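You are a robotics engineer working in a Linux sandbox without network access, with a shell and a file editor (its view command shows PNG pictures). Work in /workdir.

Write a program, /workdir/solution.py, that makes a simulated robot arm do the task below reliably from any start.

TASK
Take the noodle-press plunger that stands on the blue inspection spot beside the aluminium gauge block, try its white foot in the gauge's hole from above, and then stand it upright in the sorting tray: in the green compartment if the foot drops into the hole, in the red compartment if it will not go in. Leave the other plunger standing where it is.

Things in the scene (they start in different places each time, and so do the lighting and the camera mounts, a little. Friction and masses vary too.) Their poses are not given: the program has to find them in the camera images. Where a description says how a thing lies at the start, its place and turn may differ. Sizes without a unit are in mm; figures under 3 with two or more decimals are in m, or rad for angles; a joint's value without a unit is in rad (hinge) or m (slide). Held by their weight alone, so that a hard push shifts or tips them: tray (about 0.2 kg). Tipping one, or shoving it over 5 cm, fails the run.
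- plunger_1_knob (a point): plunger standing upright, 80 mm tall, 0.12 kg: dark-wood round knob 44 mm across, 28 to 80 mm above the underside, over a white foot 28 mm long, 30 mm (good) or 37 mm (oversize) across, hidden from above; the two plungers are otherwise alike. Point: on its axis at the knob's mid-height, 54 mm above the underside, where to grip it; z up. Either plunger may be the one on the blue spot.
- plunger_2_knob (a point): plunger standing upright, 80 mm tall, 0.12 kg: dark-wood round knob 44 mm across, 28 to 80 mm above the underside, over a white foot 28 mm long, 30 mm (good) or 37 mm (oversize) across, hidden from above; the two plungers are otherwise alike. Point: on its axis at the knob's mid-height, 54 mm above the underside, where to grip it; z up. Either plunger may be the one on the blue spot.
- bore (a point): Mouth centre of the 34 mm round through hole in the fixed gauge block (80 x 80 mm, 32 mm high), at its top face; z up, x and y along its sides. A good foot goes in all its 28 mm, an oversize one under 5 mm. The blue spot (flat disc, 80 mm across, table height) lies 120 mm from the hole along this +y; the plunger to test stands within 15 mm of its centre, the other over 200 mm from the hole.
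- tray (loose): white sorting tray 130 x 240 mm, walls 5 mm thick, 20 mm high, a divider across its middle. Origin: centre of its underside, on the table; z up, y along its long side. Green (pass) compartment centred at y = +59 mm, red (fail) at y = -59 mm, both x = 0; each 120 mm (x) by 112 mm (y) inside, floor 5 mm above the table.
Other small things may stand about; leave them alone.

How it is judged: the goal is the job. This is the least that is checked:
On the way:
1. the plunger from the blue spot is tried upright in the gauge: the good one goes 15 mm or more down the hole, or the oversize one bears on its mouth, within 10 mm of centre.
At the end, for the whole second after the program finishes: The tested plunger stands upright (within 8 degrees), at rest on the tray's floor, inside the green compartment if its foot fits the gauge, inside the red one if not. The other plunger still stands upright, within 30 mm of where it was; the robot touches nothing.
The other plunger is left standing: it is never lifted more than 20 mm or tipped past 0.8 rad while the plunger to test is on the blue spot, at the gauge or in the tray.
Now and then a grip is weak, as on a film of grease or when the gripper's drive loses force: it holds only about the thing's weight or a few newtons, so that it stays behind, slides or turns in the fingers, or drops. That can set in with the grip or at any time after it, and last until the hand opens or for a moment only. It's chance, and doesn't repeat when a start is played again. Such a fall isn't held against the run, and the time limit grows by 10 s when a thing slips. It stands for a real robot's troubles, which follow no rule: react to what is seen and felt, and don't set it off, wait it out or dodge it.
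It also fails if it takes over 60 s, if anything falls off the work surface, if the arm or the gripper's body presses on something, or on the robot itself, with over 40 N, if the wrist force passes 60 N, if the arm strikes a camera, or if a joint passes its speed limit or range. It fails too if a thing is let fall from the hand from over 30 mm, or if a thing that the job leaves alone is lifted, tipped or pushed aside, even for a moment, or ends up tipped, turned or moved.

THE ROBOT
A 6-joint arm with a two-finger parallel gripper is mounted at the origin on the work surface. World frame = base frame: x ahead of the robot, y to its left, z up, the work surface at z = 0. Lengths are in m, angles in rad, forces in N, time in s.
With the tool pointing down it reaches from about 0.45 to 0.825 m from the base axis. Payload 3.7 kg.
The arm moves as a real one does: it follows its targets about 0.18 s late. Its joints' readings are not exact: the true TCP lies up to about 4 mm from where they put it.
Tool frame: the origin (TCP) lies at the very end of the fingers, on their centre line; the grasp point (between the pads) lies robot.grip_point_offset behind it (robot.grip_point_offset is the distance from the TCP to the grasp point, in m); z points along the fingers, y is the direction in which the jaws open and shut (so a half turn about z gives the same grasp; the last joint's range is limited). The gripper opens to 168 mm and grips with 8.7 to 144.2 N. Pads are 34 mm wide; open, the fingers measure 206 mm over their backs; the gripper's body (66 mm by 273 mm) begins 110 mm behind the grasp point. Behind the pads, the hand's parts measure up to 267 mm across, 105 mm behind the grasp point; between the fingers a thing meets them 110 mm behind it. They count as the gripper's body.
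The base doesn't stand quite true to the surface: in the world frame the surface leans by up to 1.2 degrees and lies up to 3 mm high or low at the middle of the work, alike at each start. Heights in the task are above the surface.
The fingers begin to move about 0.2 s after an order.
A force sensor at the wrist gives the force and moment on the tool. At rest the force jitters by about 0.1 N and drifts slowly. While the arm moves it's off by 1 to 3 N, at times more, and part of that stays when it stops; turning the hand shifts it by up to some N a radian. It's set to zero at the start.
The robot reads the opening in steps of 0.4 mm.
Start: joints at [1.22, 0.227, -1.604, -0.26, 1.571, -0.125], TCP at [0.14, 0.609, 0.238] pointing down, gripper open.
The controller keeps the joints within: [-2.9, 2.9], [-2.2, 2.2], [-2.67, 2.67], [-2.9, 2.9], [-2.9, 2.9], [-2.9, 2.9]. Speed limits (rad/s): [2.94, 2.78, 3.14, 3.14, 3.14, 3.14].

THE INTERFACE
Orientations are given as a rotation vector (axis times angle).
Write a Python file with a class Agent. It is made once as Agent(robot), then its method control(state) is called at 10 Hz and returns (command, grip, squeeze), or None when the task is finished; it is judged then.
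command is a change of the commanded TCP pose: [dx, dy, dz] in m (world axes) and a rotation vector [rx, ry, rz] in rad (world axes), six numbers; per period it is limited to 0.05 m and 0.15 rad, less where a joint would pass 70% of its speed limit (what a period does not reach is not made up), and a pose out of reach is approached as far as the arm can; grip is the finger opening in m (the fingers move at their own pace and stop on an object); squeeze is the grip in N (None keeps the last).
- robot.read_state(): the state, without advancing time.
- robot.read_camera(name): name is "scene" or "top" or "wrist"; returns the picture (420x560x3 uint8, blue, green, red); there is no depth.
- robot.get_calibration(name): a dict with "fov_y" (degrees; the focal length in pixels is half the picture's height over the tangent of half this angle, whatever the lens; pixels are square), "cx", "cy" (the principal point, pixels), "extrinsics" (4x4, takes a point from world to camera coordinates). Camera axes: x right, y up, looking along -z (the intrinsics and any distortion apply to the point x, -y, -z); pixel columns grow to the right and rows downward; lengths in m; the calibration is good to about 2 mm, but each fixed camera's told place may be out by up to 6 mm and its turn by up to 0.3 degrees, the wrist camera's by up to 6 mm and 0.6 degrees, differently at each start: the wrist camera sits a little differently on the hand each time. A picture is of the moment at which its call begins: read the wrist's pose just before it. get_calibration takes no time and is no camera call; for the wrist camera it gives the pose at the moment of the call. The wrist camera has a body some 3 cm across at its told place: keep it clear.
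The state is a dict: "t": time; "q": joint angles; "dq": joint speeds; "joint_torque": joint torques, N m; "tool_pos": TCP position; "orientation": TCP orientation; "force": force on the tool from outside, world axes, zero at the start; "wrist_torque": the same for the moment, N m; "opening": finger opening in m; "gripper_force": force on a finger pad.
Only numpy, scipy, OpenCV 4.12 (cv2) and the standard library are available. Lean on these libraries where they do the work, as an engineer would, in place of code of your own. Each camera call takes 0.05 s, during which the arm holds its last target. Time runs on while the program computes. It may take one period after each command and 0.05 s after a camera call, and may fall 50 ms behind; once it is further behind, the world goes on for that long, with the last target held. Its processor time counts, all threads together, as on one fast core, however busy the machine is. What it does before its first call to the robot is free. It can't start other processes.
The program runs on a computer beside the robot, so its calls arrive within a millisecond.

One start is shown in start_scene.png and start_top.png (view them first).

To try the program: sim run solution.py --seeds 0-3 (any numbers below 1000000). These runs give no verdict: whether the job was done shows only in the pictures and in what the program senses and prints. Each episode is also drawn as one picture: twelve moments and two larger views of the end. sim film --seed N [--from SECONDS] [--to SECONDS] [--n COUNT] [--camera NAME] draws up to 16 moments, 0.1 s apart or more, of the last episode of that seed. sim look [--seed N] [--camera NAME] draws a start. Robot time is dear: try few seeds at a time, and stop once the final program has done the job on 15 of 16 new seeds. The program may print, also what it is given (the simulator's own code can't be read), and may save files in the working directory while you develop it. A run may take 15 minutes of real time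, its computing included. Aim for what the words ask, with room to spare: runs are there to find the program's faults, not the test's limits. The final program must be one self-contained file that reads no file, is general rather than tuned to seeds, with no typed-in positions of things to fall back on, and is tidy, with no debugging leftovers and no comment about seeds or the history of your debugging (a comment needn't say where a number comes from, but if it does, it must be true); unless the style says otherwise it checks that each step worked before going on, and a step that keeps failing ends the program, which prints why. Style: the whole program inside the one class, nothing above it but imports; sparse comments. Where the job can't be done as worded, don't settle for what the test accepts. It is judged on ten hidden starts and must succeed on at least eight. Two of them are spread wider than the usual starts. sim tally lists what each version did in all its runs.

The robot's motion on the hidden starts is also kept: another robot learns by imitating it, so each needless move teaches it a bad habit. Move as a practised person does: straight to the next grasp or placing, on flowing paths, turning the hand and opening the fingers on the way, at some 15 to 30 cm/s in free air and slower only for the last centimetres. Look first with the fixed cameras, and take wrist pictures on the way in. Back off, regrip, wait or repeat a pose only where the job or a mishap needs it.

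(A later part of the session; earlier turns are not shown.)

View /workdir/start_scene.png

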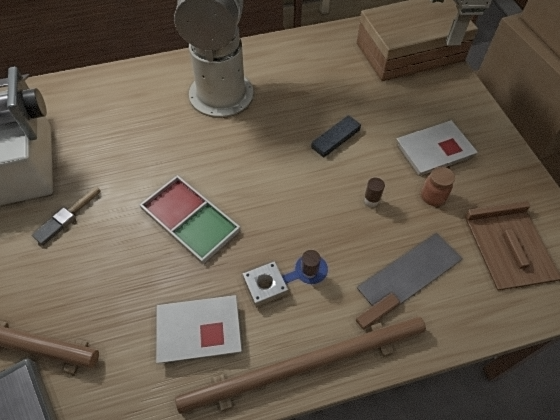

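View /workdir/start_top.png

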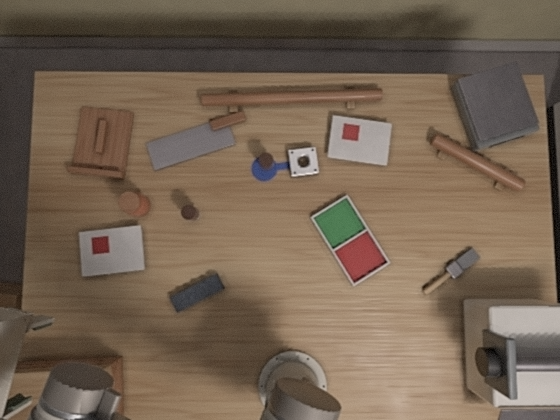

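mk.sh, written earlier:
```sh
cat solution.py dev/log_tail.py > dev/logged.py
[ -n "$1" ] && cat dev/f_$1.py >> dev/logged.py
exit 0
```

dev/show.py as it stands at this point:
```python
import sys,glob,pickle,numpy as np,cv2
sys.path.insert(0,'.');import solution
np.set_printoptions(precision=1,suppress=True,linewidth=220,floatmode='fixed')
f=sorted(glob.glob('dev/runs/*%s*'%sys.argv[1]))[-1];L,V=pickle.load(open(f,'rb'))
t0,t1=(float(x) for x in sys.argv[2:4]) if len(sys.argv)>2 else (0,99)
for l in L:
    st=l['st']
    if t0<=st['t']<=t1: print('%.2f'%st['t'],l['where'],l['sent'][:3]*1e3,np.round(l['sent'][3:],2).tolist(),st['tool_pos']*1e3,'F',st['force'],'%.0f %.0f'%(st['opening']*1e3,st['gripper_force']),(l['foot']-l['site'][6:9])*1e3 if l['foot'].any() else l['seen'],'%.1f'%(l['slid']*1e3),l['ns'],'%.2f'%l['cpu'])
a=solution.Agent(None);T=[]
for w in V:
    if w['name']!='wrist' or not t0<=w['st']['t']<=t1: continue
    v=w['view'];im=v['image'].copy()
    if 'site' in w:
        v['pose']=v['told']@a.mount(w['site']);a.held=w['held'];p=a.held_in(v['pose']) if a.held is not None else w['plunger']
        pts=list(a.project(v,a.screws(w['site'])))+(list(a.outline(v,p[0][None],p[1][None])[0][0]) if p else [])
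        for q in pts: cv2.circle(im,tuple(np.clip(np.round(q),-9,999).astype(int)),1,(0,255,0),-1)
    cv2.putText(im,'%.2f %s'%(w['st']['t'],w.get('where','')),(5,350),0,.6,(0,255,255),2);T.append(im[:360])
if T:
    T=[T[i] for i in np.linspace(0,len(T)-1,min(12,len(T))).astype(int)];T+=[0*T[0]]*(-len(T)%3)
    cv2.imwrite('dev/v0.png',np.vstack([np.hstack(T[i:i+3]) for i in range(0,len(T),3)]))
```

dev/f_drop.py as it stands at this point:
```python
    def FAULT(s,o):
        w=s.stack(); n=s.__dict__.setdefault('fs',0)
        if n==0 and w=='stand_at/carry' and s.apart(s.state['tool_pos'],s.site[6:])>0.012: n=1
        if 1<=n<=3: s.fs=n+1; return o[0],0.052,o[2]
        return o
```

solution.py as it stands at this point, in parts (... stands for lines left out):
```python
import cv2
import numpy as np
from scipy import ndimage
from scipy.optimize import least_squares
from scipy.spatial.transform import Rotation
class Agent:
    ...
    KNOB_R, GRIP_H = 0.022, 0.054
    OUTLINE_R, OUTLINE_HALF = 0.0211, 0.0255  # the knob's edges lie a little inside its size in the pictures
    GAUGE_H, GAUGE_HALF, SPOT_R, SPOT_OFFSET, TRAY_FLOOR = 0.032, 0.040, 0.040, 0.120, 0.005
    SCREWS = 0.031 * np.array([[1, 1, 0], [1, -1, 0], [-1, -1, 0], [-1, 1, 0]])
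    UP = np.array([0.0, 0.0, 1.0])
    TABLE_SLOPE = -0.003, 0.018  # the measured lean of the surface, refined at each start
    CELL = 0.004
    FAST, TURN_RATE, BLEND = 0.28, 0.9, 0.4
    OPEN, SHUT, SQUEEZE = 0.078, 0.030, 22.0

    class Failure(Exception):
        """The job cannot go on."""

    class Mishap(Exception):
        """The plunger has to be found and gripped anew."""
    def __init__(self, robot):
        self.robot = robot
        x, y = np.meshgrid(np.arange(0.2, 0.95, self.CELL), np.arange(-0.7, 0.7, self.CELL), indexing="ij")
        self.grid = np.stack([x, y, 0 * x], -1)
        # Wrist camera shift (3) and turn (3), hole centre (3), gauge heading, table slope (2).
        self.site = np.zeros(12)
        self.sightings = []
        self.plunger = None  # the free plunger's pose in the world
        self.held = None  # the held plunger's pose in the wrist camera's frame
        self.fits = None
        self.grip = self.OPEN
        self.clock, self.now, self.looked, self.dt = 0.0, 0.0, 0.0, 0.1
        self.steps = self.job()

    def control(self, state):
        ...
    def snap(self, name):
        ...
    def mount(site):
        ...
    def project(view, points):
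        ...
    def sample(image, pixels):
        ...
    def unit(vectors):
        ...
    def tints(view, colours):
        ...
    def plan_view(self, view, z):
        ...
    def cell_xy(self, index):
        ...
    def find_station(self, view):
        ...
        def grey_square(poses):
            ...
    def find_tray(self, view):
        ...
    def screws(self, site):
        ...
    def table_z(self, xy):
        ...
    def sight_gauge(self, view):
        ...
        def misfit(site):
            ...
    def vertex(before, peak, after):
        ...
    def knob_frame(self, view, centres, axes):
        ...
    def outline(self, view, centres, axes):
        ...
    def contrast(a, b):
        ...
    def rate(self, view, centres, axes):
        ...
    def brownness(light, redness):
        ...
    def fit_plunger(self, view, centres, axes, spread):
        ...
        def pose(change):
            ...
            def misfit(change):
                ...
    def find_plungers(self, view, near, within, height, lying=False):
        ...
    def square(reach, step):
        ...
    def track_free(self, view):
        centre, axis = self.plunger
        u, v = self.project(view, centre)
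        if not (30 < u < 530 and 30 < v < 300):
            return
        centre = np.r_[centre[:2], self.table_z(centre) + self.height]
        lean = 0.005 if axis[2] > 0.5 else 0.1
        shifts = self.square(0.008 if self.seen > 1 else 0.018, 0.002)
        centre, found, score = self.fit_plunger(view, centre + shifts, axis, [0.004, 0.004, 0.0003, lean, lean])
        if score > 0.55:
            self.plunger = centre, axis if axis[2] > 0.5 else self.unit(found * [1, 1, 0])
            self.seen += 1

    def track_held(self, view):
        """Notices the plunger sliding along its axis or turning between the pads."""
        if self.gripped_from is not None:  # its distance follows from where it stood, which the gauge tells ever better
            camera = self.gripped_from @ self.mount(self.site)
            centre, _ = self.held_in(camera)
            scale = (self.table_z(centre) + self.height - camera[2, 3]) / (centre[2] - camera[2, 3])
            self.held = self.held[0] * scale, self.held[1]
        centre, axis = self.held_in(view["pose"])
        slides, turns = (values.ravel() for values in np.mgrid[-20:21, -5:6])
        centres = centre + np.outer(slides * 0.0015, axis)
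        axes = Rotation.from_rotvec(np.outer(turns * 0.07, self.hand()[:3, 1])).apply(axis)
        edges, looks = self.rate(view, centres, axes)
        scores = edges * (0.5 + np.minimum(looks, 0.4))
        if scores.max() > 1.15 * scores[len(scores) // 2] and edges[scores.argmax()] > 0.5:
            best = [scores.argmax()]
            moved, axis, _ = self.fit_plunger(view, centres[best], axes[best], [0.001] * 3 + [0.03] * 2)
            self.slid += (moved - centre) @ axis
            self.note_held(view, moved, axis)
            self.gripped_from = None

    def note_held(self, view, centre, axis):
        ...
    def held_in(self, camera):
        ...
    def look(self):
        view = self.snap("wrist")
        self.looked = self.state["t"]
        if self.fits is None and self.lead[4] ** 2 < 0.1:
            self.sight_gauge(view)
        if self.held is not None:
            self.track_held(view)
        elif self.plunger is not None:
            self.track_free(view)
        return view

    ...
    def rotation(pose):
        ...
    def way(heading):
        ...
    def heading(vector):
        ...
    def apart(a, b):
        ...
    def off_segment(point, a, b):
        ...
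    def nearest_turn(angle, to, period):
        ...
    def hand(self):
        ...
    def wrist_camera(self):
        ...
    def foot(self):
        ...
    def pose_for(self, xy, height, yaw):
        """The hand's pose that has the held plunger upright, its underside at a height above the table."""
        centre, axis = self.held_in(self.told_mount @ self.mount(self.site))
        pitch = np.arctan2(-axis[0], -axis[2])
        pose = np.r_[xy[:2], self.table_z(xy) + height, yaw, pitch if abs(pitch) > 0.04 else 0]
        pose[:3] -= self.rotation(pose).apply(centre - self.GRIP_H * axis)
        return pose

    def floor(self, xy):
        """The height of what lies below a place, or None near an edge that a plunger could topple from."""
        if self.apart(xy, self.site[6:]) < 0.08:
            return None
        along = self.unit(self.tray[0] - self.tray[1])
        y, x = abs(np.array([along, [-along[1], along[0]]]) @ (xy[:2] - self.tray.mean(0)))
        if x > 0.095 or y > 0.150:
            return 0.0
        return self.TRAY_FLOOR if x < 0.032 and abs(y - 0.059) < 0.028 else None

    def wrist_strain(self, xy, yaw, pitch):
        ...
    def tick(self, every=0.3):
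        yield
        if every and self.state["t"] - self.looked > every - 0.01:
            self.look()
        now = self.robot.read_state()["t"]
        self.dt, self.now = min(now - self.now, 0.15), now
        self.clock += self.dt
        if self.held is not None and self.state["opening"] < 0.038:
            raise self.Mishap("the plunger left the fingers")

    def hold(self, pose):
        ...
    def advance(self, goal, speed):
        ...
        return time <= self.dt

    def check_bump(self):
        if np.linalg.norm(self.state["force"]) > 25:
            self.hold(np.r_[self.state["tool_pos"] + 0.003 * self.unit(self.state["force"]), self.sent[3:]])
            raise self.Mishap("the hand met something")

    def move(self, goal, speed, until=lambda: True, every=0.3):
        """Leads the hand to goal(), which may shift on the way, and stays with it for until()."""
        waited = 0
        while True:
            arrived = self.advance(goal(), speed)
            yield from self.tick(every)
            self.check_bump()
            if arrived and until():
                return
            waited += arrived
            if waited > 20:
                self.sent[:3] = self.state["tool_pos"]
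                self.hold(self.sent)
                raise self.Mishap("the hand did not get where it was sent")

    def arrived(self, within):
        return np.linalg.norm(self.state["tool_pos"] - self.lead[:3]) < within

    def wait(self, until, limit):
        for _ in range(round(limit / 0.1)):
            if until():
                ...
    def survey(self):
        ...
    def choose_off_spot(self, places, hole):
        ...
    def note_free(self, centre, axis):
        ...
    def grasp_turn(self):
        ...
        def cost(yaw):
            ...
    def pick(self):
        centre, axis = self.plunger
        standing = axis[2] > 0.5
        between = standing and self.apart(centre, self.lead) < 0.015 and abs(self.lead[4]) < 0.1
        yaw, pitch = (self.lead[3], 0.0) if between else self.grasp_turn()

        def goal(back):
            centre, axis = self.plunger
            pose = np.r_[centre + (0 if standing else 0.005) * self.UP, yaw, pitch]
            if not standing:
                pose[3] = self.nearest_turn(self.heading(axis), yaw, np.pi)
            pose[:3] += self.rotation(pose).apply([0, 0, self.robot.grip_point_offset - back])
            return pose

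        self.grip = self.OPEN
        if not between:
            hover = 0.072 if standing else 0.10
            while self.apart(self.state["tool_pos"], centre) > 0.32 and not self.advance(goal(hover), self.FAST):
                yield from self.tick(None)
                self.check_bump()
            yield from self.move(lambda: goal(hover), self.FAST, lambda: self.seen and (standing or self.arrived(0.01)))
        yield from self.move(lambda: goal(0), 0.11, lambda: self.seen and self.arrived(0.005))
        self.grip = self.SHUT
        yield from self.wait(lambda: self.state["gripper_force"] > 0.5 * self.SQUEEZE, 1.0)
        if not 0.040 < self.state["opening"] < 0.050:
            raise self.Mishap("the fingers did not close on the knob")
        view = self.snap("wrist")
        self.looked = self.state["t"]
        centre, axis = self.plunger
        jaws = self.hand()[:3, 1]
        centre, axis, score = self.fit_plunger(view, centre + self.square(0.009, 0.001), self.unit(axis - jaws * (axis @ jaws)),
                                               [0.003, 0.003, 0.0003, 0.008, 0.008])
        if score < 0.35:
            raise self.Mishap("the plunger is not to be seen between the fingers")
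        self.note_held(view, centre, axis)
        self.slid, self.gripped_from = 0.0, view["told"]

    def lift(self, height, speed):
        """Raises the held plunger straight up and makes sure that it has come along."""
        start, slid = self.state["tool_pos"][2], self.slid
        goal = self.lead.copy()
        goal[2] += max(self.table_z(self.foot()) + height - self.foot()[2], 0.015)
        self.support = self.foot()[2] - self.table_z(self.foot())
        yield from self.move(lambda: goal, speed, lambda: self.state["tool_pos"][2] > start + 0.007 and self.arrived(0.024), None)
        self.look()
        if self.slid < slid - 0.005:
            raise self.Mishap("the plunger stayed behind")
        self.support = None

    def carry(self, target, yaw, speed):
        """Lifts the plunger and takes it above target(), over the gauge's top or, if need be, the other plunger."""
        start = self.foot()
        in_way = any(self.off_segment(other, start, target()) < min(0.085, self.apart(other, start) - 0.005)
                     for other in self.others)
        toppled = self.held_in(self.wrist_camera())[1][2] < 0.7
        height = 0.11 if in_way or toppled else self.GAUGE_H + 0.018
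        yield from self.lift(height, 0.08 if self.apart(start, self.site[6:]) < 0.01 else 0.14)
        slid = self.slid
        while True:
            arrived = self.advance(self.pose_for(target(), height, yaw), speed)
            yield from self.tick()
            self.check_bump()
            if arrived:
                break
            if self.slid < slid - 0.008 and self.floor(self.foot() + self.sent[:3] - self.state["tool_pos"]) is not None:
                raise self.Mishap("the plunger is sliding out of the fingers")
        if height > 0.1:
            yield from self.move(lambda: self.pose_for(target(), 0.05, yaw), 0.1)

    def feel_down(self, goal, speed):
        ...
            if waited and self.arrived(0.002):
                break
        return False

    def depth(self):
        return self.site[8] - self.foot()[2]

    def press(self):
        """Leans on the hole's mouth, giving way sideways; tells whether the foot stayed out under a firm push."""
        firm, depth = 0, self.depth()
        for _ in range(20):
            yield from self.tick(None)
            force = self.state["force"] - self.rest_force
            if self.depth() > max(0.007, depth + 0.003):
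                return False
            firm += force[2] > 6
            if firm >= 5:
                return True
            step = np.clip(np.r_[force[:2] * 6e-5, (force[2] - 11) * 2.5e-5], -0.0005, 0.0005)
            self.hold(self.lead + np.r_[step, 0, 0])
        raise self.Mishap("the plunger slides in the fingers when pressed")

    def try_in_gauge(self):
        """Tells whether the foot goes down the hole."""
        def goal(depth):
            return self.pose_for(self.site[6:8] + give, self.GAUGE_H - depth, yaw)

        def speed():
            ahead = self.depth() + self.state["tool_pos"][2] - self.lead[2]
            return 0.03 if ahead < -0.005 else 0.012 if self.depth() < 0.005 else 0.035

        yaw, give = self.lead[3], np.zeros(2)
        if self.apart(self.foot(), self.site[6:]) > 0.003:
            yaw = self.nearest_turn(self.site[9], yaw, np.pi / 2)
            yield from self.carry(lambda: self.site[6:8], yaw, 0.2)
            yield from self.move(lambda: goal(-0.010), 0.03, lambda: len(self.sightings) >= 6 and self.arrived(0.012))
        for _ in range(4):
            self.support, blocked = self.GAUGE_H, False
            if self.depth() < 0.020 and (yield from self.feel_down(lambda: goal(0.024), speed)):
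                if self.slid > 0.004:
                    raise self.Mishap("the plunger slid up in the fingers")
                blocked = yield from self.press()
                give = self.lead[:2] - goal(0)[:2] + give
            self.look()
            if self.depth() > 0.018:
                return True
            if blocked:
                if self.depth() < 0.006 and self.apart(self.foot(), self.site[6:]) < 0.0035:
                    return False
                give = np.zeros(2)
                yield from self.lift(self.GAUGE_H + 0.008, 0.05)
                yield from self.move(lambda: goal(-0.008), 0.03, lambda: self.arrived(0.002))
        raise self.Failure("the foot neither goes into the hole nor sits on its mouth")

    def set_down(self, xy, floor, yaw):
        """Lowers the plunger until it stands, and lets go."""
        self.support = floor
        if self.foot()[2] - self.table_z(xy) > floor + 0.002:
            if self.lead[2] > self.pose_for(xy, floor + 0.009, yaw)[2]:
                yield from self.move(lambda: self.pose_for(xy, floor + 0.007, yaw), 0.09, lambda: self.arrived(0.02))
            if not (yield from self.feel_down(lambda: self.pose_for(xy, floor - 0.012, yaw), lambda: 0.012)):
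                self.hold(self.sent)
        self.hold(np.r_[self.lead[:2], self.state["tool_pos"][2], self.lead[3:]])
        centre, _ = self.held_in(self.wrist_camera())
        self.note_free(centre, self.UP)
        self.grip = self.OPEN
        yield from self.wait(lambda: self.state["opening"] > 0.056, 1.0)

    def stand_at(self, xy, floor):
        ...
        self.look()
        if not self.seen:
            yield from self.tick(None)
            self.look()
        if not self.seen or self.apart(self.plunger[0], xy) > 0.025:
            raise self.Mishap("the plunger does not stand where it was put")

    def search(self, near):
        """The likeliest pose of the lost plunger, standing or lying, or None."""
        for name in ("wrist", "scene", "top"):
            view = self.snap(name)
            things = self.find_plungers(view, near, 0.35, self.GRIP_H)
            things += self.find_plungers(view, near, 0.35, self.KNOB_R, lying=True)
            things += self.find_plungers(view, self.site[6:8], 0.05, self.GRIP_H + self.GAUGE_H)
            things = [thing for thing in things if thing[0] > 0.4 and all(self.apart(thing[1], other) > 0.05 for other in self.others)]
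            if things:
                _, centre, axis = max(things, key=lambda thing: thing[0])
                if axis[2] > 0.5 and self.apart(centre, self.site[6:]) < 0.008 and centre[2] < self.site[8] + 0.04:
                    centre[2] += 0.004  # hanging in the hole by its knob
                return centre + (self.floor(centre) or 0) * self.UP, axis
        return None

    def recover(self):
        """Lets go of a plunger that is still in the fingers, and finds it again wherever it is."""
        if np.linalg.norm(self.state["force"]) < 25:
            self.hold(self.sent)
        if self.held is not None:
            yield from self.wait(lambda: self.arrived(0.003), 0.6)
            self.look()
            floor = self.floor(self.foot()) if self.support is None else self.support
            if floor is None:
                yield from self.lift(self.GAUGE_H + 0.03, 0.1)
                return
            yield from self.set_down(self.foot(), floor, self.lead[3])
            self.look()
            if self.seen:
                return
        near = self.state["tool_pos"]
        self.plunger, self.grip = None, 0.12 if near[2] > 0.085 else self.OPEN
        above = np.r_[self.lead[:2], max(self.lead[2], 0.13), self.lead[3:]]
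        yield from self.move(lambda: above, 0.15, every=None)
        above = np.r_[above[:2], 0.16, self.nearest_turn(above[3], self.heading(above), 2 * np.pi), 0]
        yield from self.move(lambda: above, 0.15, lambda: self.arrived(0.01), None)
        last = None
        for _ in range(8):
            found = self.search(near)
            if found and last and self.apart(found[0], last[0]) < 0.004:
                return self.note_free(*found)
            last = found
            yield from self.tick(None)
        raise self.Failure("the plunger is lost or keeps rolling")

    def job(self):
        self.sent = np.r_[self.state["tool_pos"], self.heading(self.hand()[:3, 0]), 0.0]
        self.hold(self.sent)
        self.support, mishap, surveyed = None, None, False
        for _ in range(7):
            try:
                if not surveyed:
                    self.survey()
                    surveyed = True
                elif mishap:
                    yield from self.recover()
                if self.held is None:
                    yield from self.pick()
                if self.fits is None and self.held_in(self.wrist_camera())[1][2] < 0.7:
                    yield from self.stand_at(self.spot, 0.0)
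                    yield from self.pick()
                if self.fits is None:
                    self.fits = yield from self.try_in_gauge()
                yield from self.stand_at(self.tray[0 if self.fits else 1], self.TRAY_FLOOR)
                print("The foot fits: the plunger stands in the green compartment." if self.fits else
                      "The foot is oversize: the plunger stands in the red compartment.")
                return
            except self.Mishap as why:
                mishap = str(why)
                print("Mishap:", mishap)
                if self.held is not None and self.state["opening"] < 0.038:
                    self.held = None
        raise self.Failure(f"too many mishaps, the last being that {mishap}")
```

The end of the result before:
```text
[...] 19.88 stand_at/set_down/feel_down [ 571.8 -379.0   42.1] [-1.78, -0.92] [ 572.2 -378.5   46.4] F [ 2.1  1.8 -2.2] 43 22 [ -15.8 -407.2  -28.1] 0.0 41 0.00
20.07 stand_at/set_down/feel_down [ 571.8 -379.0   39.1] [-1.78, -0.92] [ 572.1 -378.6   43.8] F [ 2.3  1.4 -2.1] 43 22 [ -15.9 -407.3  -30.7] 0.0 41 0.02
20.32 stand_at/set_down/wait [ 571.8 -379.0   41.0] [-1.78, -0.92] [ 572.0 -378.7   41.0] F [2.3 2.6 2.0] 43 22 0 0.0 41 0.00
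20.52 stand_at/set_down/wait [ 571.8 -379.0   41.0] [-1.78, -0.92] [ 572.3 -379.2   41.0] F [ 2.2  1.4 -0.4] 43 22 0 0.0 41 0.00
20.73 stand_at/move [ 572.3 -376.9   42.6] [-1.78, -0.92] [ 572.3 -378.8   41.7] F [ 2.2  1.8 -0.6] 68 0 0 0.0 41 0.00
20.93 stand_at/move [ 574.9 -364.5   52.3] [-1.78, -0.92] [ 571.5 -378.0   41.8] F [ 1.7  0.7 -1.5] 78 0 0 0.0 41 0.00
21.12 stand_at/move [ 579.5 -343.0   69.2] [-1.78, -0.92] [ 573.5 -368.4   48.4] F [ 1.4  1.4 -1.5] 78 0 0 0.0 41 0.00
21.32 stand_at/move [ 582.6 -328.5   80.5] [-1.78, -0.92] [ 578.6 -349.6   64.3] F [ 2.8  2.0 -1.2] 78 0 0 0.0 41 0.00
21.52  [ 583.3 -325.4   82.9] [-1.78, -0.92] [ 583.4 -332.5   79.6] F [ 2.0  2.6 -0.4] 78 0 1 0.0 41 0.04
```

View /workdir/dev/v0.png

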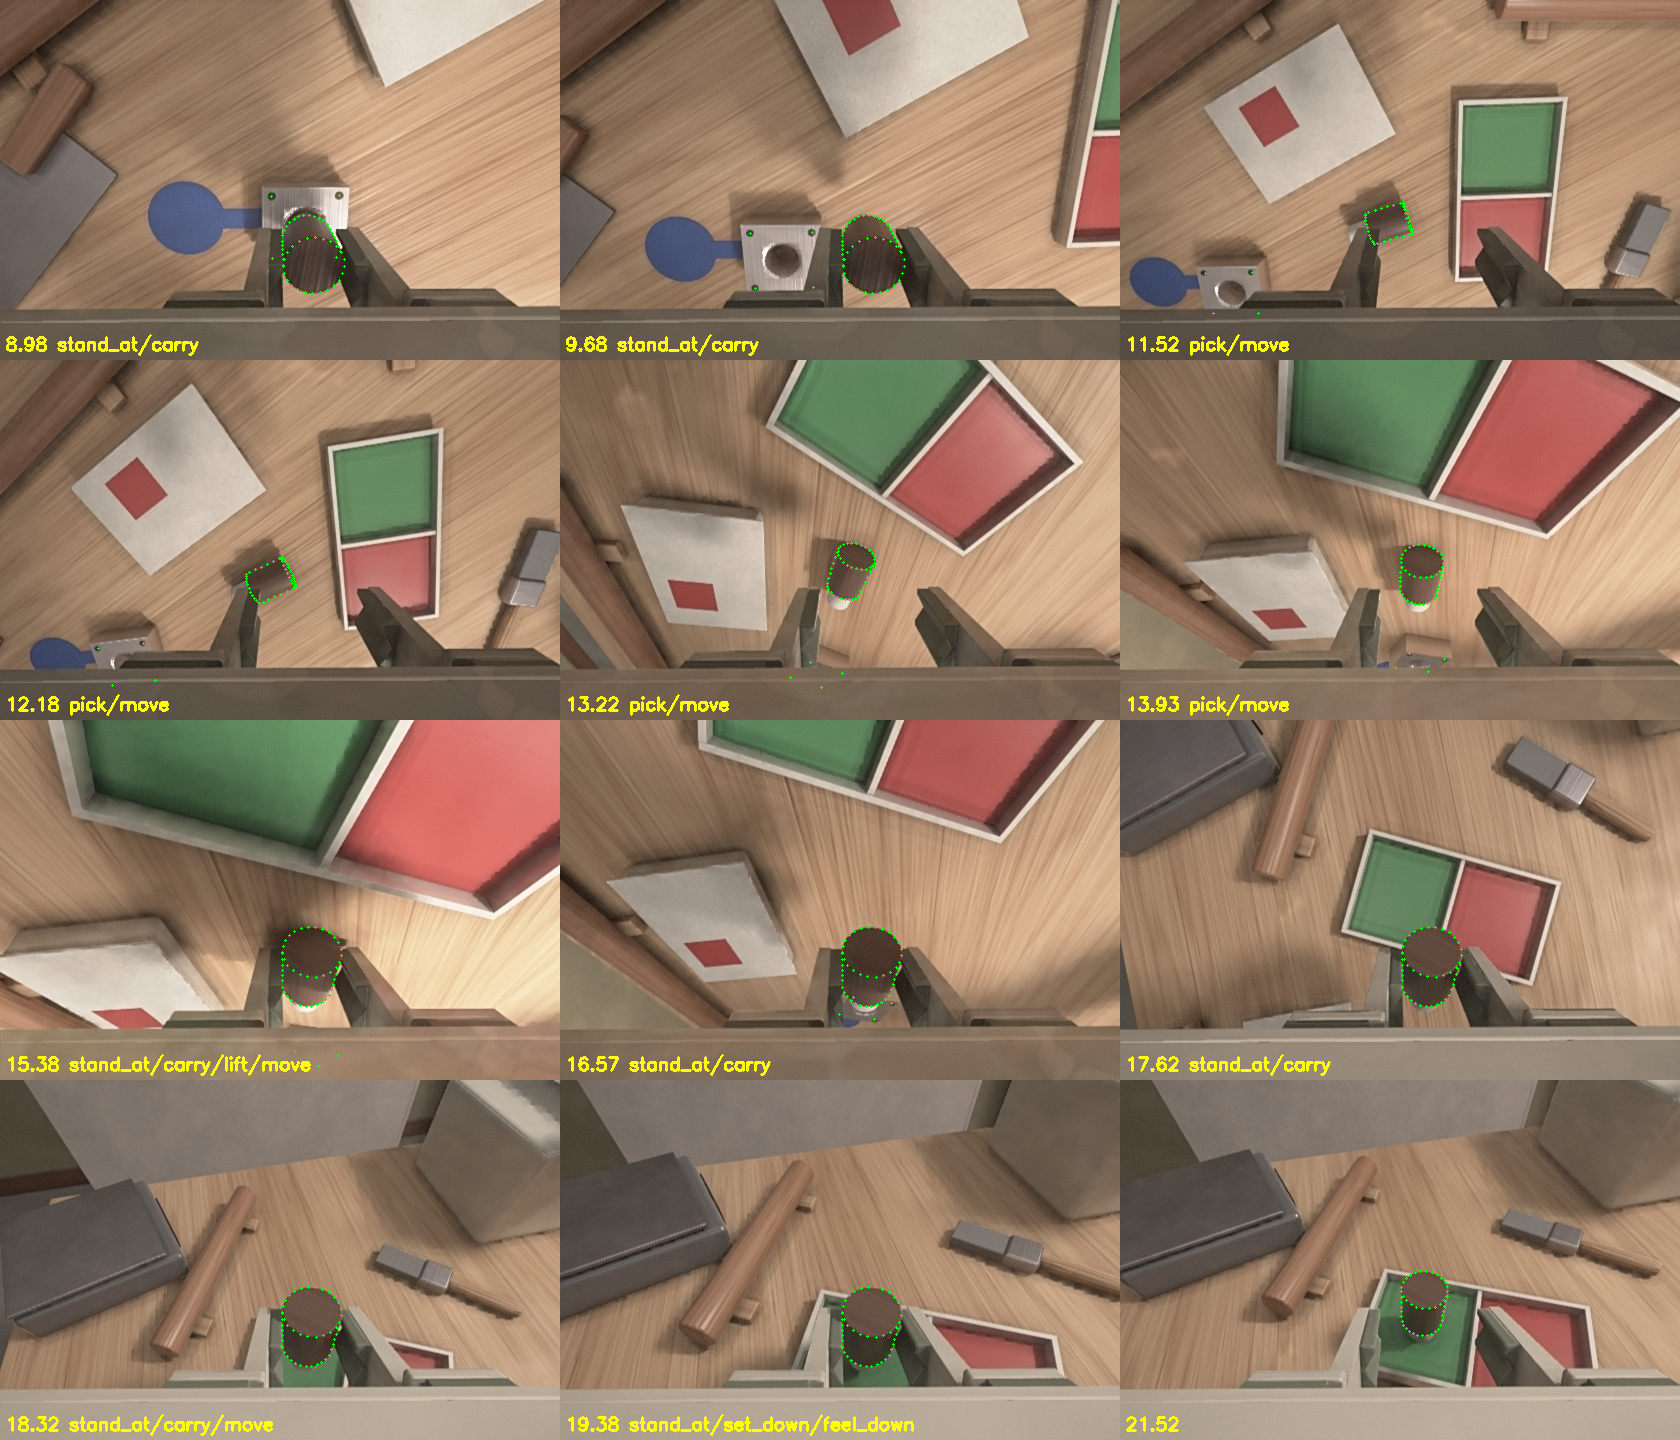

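```bash
cd /workdir; python3 - <<'E'
exec(open('dev/ed.py').read())
rep('''    SCREWS =''','''    IN_HOLE, ON_MOUTH = 0.004, 0.031  # height of the underside of a plunger left in the gauge
    SCREWS =''')
rep('''        self.fits = None
        self.grip''','''        self.support = None  # height of the surface that the held plunger is leaving or nearing
        self.fits = None
        self.grip''')
rep('''        centre = np.r_[centre[:2], self.table_z(centre) + self.height]
        lean = 0.005 if axis[2] > 0.5 else 0.1
        shifts = self.square(0.008 if self.seen > 1 else 0.018, 0.002)
        centre, found, score = self.fit_plunger(view, centre + shifts, axis, [0.004, 0.004, 0.0003, lean, lean])
        if score > 0.55:
            self.plunger = centre, axis if axis[2] > 0.5 else self.unit(found * [1, 1, 0])
''','''        standing = axis[2] > 0.5
        heights = self.GRIP_H + np.array([self.IN_HOLE, self.ON_MOUTH]) if standing and self.over_hole(centre) else [self.height]
        shifts = self.square(0.008 if self.seen > 1 else 0.018, 0.002)
        centres = np.vstack([np.r_[centre[:2], self.table_z(centre) + height] + shifts for height in heights])
        centre, found, score = self.fit_plunger(view, centres, axis, [0.004, 0.004, 0.0003] + [0.005 if standing else 0.1] * 2)
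        if score > 0.55:
            self.plunger = centre, axis if standing else self.unit(found * [1, 1, 0])
            self.height = min(heights, key=lambda height: abs(self.table_z(centre) + height - centre[2]))
''')
rep('''        if scores.max() > 1.15 *''','''        self.held_clearly = edges[scores.argmax()] > 0.4
        if scores.max() > 1.1 *''')
rep("and edges[scores.argmax()] > 0.5:","and self.held_clearly:")
rep('''self.lead[4] ** 2 < 0.1''','''abs(self.lead[4]) < 0.3''')
rep('''    def floor(self, xy):''','''    def toppled(self):
        return self.held_in(self.wrist_camera())[1][2] < 0.7

    def over_hole(self, xy):
        return self.apart(xy, self.site[6:]) < 0.01

    def floor(self, xy):''')
rep('''until=lambda: True, every=0.3):''','''until=lambda: True, every=0.3, failing="the hand did not get where it was sent"):''')
rep('''raise self.Mishap("the hand did not get where it was sent")''','''raise self.Mishap(failing)''')
rep('''    def arrived(self, within):''','''    def check_slide(self, since):
        if self.slid > since + 0.004:
            raise self.Mishap("the plunger slid up in the fingers")

    def arrived(self, within):''')
rep('''lambda: self.seen and (standing or self.arrived(0.01)))
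        yield from self.move(lambda: goal(0), 0.11, lambda: self.seen and self.arrived(0.005))
''','''lambda: self.seen and (standing or self.arrived(0.01)),
                                 failing="the wrist camera does not see the plunger")
        yield from self.move(lambda: goal(0), 0.11, lambda: self.arrived(0.012 if standing else 0.005))
''')
rep('''between = standing and self.apart''','''between = standing and self.seen and self.apart''')
rep('''        self.slid, self.gripped_from = 0.0, view["told"]
''','''        self.slid, self.gripped_from, self.support = 0.0, view["told"], self.height - self.GRIP_H
''')
rep('''        self.support = self.foot()[2] - self.table_z(self.foot())
''','')
rep('''        toppled = self.held_in(self.wrist_camera())[1][2] < 0.7
        height = 0.11 if in_way or toppled else''','''        height = 0.11 if in_way or self.toppled() else''')
rep("0.08 if self.apart(start, self.site[6:]) < 0.01 else","0.08 if self.over_hole(start) else")
rep('''    def press(self):''','''    def press(self, slid):''')
rep('''        for _ in range(20):
            yield from self.tick(None)
            force = self.state["force"] - self.rest_force
''','''        for _ in range(20):
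            self.check_slide(slid)
            yield from self.tick()
            force = self.state["force"] - self.rest_force
''')
rep('''            self.hold(self.lead + np.r_[step, 0, 0])
''','''            self.hold(self.lead + np.r_[step[:2], step[2] if force[2] > 2 else -0.0008, 0, 0])
''')
rep('"the plunger slides in the fingers when pressed"','"the plunger cannot be pressed firmly"')
rep('''            self.support, blocked = self.GAUGE_H, False
''','''            self.support, blocked, slid = self.ON_MOUTH, False, self.slid
''')
rep('''                if self.slid > 0.004:
                    raise self.Mishap("the plunger slid up in the fingers")
                blocked = yield from self.press()
''','''                blocked = yield from self.press(slid)
''')
rep('''            self.look()
            if self.depth() > 0.018:
''','''            self.look()
            self.check_slide(slid)
            if not self.held_clearly:
                raise self.Mishap("the plunger is not to be seen between the fingers")
            if self.depth() > 0.018:
''')
a=s.index("    def set_down"); b=s.index("    def search")
s=s[:a]+'''    def let_go(self, floor):
        """Opens the fingers and expects the plunger to stand below them."""
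        centre, _ = self.held_in(self.wrist_camera())
        self.note_free(np.r_[centre[:2], self.table_z(centre) + floor + self.GRIP_H], self.UP)
        self.grip = self.OPEN
        yield from self.wait(lambda: self.state["opening"] > 0.05, 1.0)

    def set_down(self, xy, floor):
        """Lowers the plunger until it stands, and lets go."""
        def at(height):
            return self.pose_for(xy, floor + height, self.lead[3])

        self.support = floor
        if self.lead[2] > at(0.009)[2] and not self.over_hole(xy):
            yield from self.move(lambda: at(0.007), 0.09, lambda: self.arrived(0.02))
        if self.foot()[2] > self.table_z(xy) + floor + 0.005:
            yield from self.feel_down(lambda: at(-0.010), lambda: 0.012)
        self.hold(np.r_[self.sent[:2], self.state["tool_pos"][2], self.sent[3:]])
        yield from self.let_go(floor)

    def stand_at(self, xy, floor):
        """Carries the plunger to a place and stands it there, with a leaning hand if it was picked up lying."""
        yaw = self.lead[3]
        pitch = self.pose_for(xy, 0, yaw)[4]
        if abs(pitch) > 0.3:
            yaw = min(self.heading(xy) + np.linspace(-2, 2, 41),
                      key=lambda turn: 10 * self.wrist_strain(xy, turn, pitch) + 0.1 * abs(turn - self.lead[3]))
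        yield from self.carry(lambda: xy, yaw, self.FAST)
        yield from self.set_down(xy, floor)

    def stands_at(self, xy):
        return self.held is None and self.plunger[1][2] > 0.5 and self.apart(self.plunger[0], xy) < 0.03

    def back_off(self, xy):
        """Draws the open fingers clear and checks that the plunger stands where it should."""
        clear = self.lead + np.r_[self.rotation(self.lead).apply([0, 0, -0.07]), 0, 0]
        if self.lead[2] < 0.12:
            yield from self.move(lambda: clear, 0.16, lambda: self.arrived(0.015), None)
        self.seen = 0
        for _ in range(3):
            self.look()
            if self.seen and self.stands_at(xy):
                return
            yield from self.tick(None)
        raise self.Mishap("the plunger does not stand where it was put")

'''+s[b:]
rep('''                if axis[2] > 0.5 and self.apart(centre, self.site[6:]) < 0.008 and centre[2] < self.site[8] + 0.04:
                    centre[2] += 0.004  # hanging in the hole by its knob
''','')
a=s.index("    def recover"); b=s.index("        near = self.state")
s=s[:a]+'''    def recover(self):
        """Puts down a plunger that is still in the fingers, and finds it again wherever it is."""
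        self.hold(self.sent if np.linalg.norm(self.state["force"]) < 25 else self.lead)
        if self.held is not None:
            if self.state["opening"] < self.EMPTY or self.toppled() and self.support is not None:
                yield from self.let_go(self.support or 0)
            else:
                yield from self.wait(lambda: self.arrived(0.003), 0.6)
                self.look()
                foot = self.foot()
                floor = self.IN_HOLE if self.over_hole(foot) else self.floor(foot) if self.support is None else self.support
                if floor is None or self.toppled():
                    yield from self.lift(self.GAUGE_H + 0.03, 0.1)
                    return
                yield from self.set_down(foot, floor)
            yield from self.wait(lambda: self.state["opening"] > 0.07, 0.6)
            self.look()
            if self.seen:
                return
'''+s[b:]
rep('''        self.plunger, self.grip = None, 0.12 if near[2] > 0.085 else self.OPEN
''','''        self.plunger, self.grip = None, self.OPEN
''')
rep('''        above = np.r_[above[:2], 0.16, self.nearest_turn(above[3], self.heading(above), 2 * np.pi), 0]
''','''        above, self.grip = np.r_[above[:2], 0.16, above[3], 0], 0.14
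''')
rep('''self.state["opening"] < 0.038:
            raise''','''self.state["opening"] < self.EMPTY:
            raise''')
rep("OPEN, SHUT, SQUEEZE = 0.078, 0.030, 22.0","OPEN, EMPTY, SHUT, SQUEEZE = 0.078, 0.038, 0.030, 22.0")
a=s.index("    def job(self)")
s=s[:a]+'''    def sort(self):
        """Does whatever is left of the job."""
        if self.fits is None:
            if self.held is None:
                yield from self.pick()
            if self.toppled():
                yield from self.stand_at(self.spot, 0.0)
                yield from self.back_off(self.spot)
                yield from self.pick()
            self.fits = yield from self.try_in_gauge()
        compartment = self.tray[0 if self.fits else 1]
        if not self.stands_at(compartment):
            if self.held is None:
                yield from self.pick()
            yield from self.stand_at(compartment, self.TRAY_FLOOR)
        yield from self.back_off(compartment)

    def job(self):
        self.sent = np.r_[self.state["tool_pos"], self.heading(self.hand()[:3, 0]), 0.0]
        self.hold(self.sent)
        surveyed = False
        for _ in range(9):
            try:
                if surveyed:
                    yield from self.recover()
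                else:
                    self.survey()
                    surveyed = True
                yield from self.sort()
            except self.Mishap as mishap:
                print("Mishap:", mishap)
            else:
                print("The foot fits: the plunger stands in the green compartment." if self.fits else
                      "The foot is oversize: the plunger stands in the red compartment.")
                return
        raise self.Failure("the mishaps above keep recurring")
'''
save()
E
cat > dev/ratio.py <<'E'
import sys,glob,pickle,numpy as np
from scipy.spatial.transform import Rotation
sys.path.insert(0,'.');import solution
a=solution.Agent(None)
for f in sorted(glob.glob('dev/runs/*'))[-int(sys.argv[1]):]:
    L,V=pickle.load(open(f,'rb'));R=[];E=[];S=[]
    for w in V:
        if 'site' not in w: continue
        v=w['view'];v['colour']=v['image'].astype(np.float32);v['pose']=v['told']@a.mount(w['site'])
        if w['held'] is None:
            if w['plunger'] is not None:
                e,l=a.rate(v,w['plunger'][0][None],w['plunger'][1]);S.append(round(float(e[0]*(.5+l[0])),2))
            continue
        a.held=w['held'];a.state=w['st'];c,ax=a.held_in(v['pose'])
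        sl,tu=(x.ravel() for x in np.mgrid[-20:21,-5:6])
        e,l=a.rate(v,c+np.outer(sl*.0015,ax),Rotation.from_rotvec(np.outer(tu*.07,a.hand()[:3,1])).apply(ax));s=e*(.5+np.minimum(l,.4))
        R.append(s.max()/s[len(s)//2]);E.append(e.max())
    if R: print(f[-16:],'ratio %.2f edges %.2f-%.2f'%(max(R),min(E),max(E)),S[:7],S[-1])
E
python3 dev/ratio.py 20
cat > dev/f_slide.py <<'E'
    def FAULT(s,o):
        w=s.stack(); n=s.__dict__.setdefault('fs',0)
        if n==0 and 'press' in w: s.fs=n=1
        if n==1 and o[1]>0.05: s.fs=n=2
        if n==2 and 'stand_at/carry/lift' in w: s.fs=n=3
        if n==3 and s.state['tool_pos'][2]>s.table_z(s.site[6:])+0.112: s.fs=n=4
        if n==3 and o[1]>0.05: s.fs=n=4
        if n in(1,3) and o[1]<0.05: return o[0],0.0452,o[2]
        return o
E
sed "s/w=='stand_at\/carry' and s.apart(s.state\['tool_pos'\],s.site\[6:\])>0.012/w.endswith('try_in_gauge\/carry')/" dev/f_drop.py > dev/f_drop2.py
sh dev/mk.sh slide; sim run dev/logged.py --seeds 9; sh dev/mk.sh drop2;  sim run dev/logged.py --seeds 5
```

```text
215988_10878.pkl ratio 1.00 edges 0.54-0.74 [0.93, 0.98, 0.77, 0.74, 0.97, 1.01, 0.68] 0.64
216022_12710.pkl ratio 1.05 edges 0.57-0.70 [0.83, 1.07, 0.56, 0.78, 0.76, 0.86, 0.62] 0.62
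216022_12720.pkl ratio 1.01 edges 0.71-0.84 [0.86, 1.31, 0.99, 0.9, 0.97, 1.0, 0.9] 0.9
216023_12714.pkl ratio 1.03 edges 0.72-0.78 [0.81, 1.09, 0.98, 0.9, 1.05, 1.15, 0.79] 0.88
216026_12921.pkl ratio 1.00 edges 0.83-0.89 [1.11, 1.1, 1.08, 1.24, 1.28, 1.2, 1.11] 1.11
216047_17589.pkl ratio 1.01 edges 0.64-0.68 [0.72, 1.13, 1.11, 1.01, 1.02, 1.02, 0.86] 1.03
216151_24986.pkl ratio 1.04 edges 0.71-0.80 [0.81, 1.09, 0.96, 0.89, 1.08, 1.13, 1.01] 0.91
216196_27130.pkl ratio 1.65 edges 0.28-0.79 [0.33, 0.98, 0.67, 0.83, 0.93, 0.97, 0.69] 0.77
seed 9: stopped at 25.93 s: the force at the wrist passed 60 N (25.93 s, 1.78 s of it while the program computed)
  peaks (forces smoothed over 0.04 s; joint_speed as a share of its limit): {'wrist_N': 61.35, 'joint_speed': 0.67}
  printed:
    No plunger stands on the blue spot: taking the one nearest the gauge, 105 mm from the spot's centre.
    Mishap: the plunger slid up in the fingers
    Mishap: the wrist camera does not see the plunger
    Mishap: the wrist camera does not see the plunger
seed 9 drawn, picture: /workdir/pics/film_14_9.png
1 run
seed 5: ran (17.96 s, 0.06 s of it while the program computed)
  peaks (forces smoothed over 0.04 s; joint_speed as a share of its limit): {'wrist_N': 24.59, 'joint_speed': 0.22}
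  printed:
    No plunger stands on the blue spot: taking the one nearest the gauge, 267 mm from the spot's centre.
    Mishap: the plunger is sliding out of the fingers
    Mishap: the plunger left the fingers
    The foot is oversize: the plunger stands in the red compartment.
    216438_3316 depth 0.3 off [0.5 0.6] Fmax [ 2.2  1.3 13.7] slope [-4. 18.] mount [-1.  3. -0.  2.  1. -0.]
    set down at 5.8 slid -6.2 cpu 0.06
seed 5 drawn, picture: /workdir/pics/film_15_5.png
1 run
```

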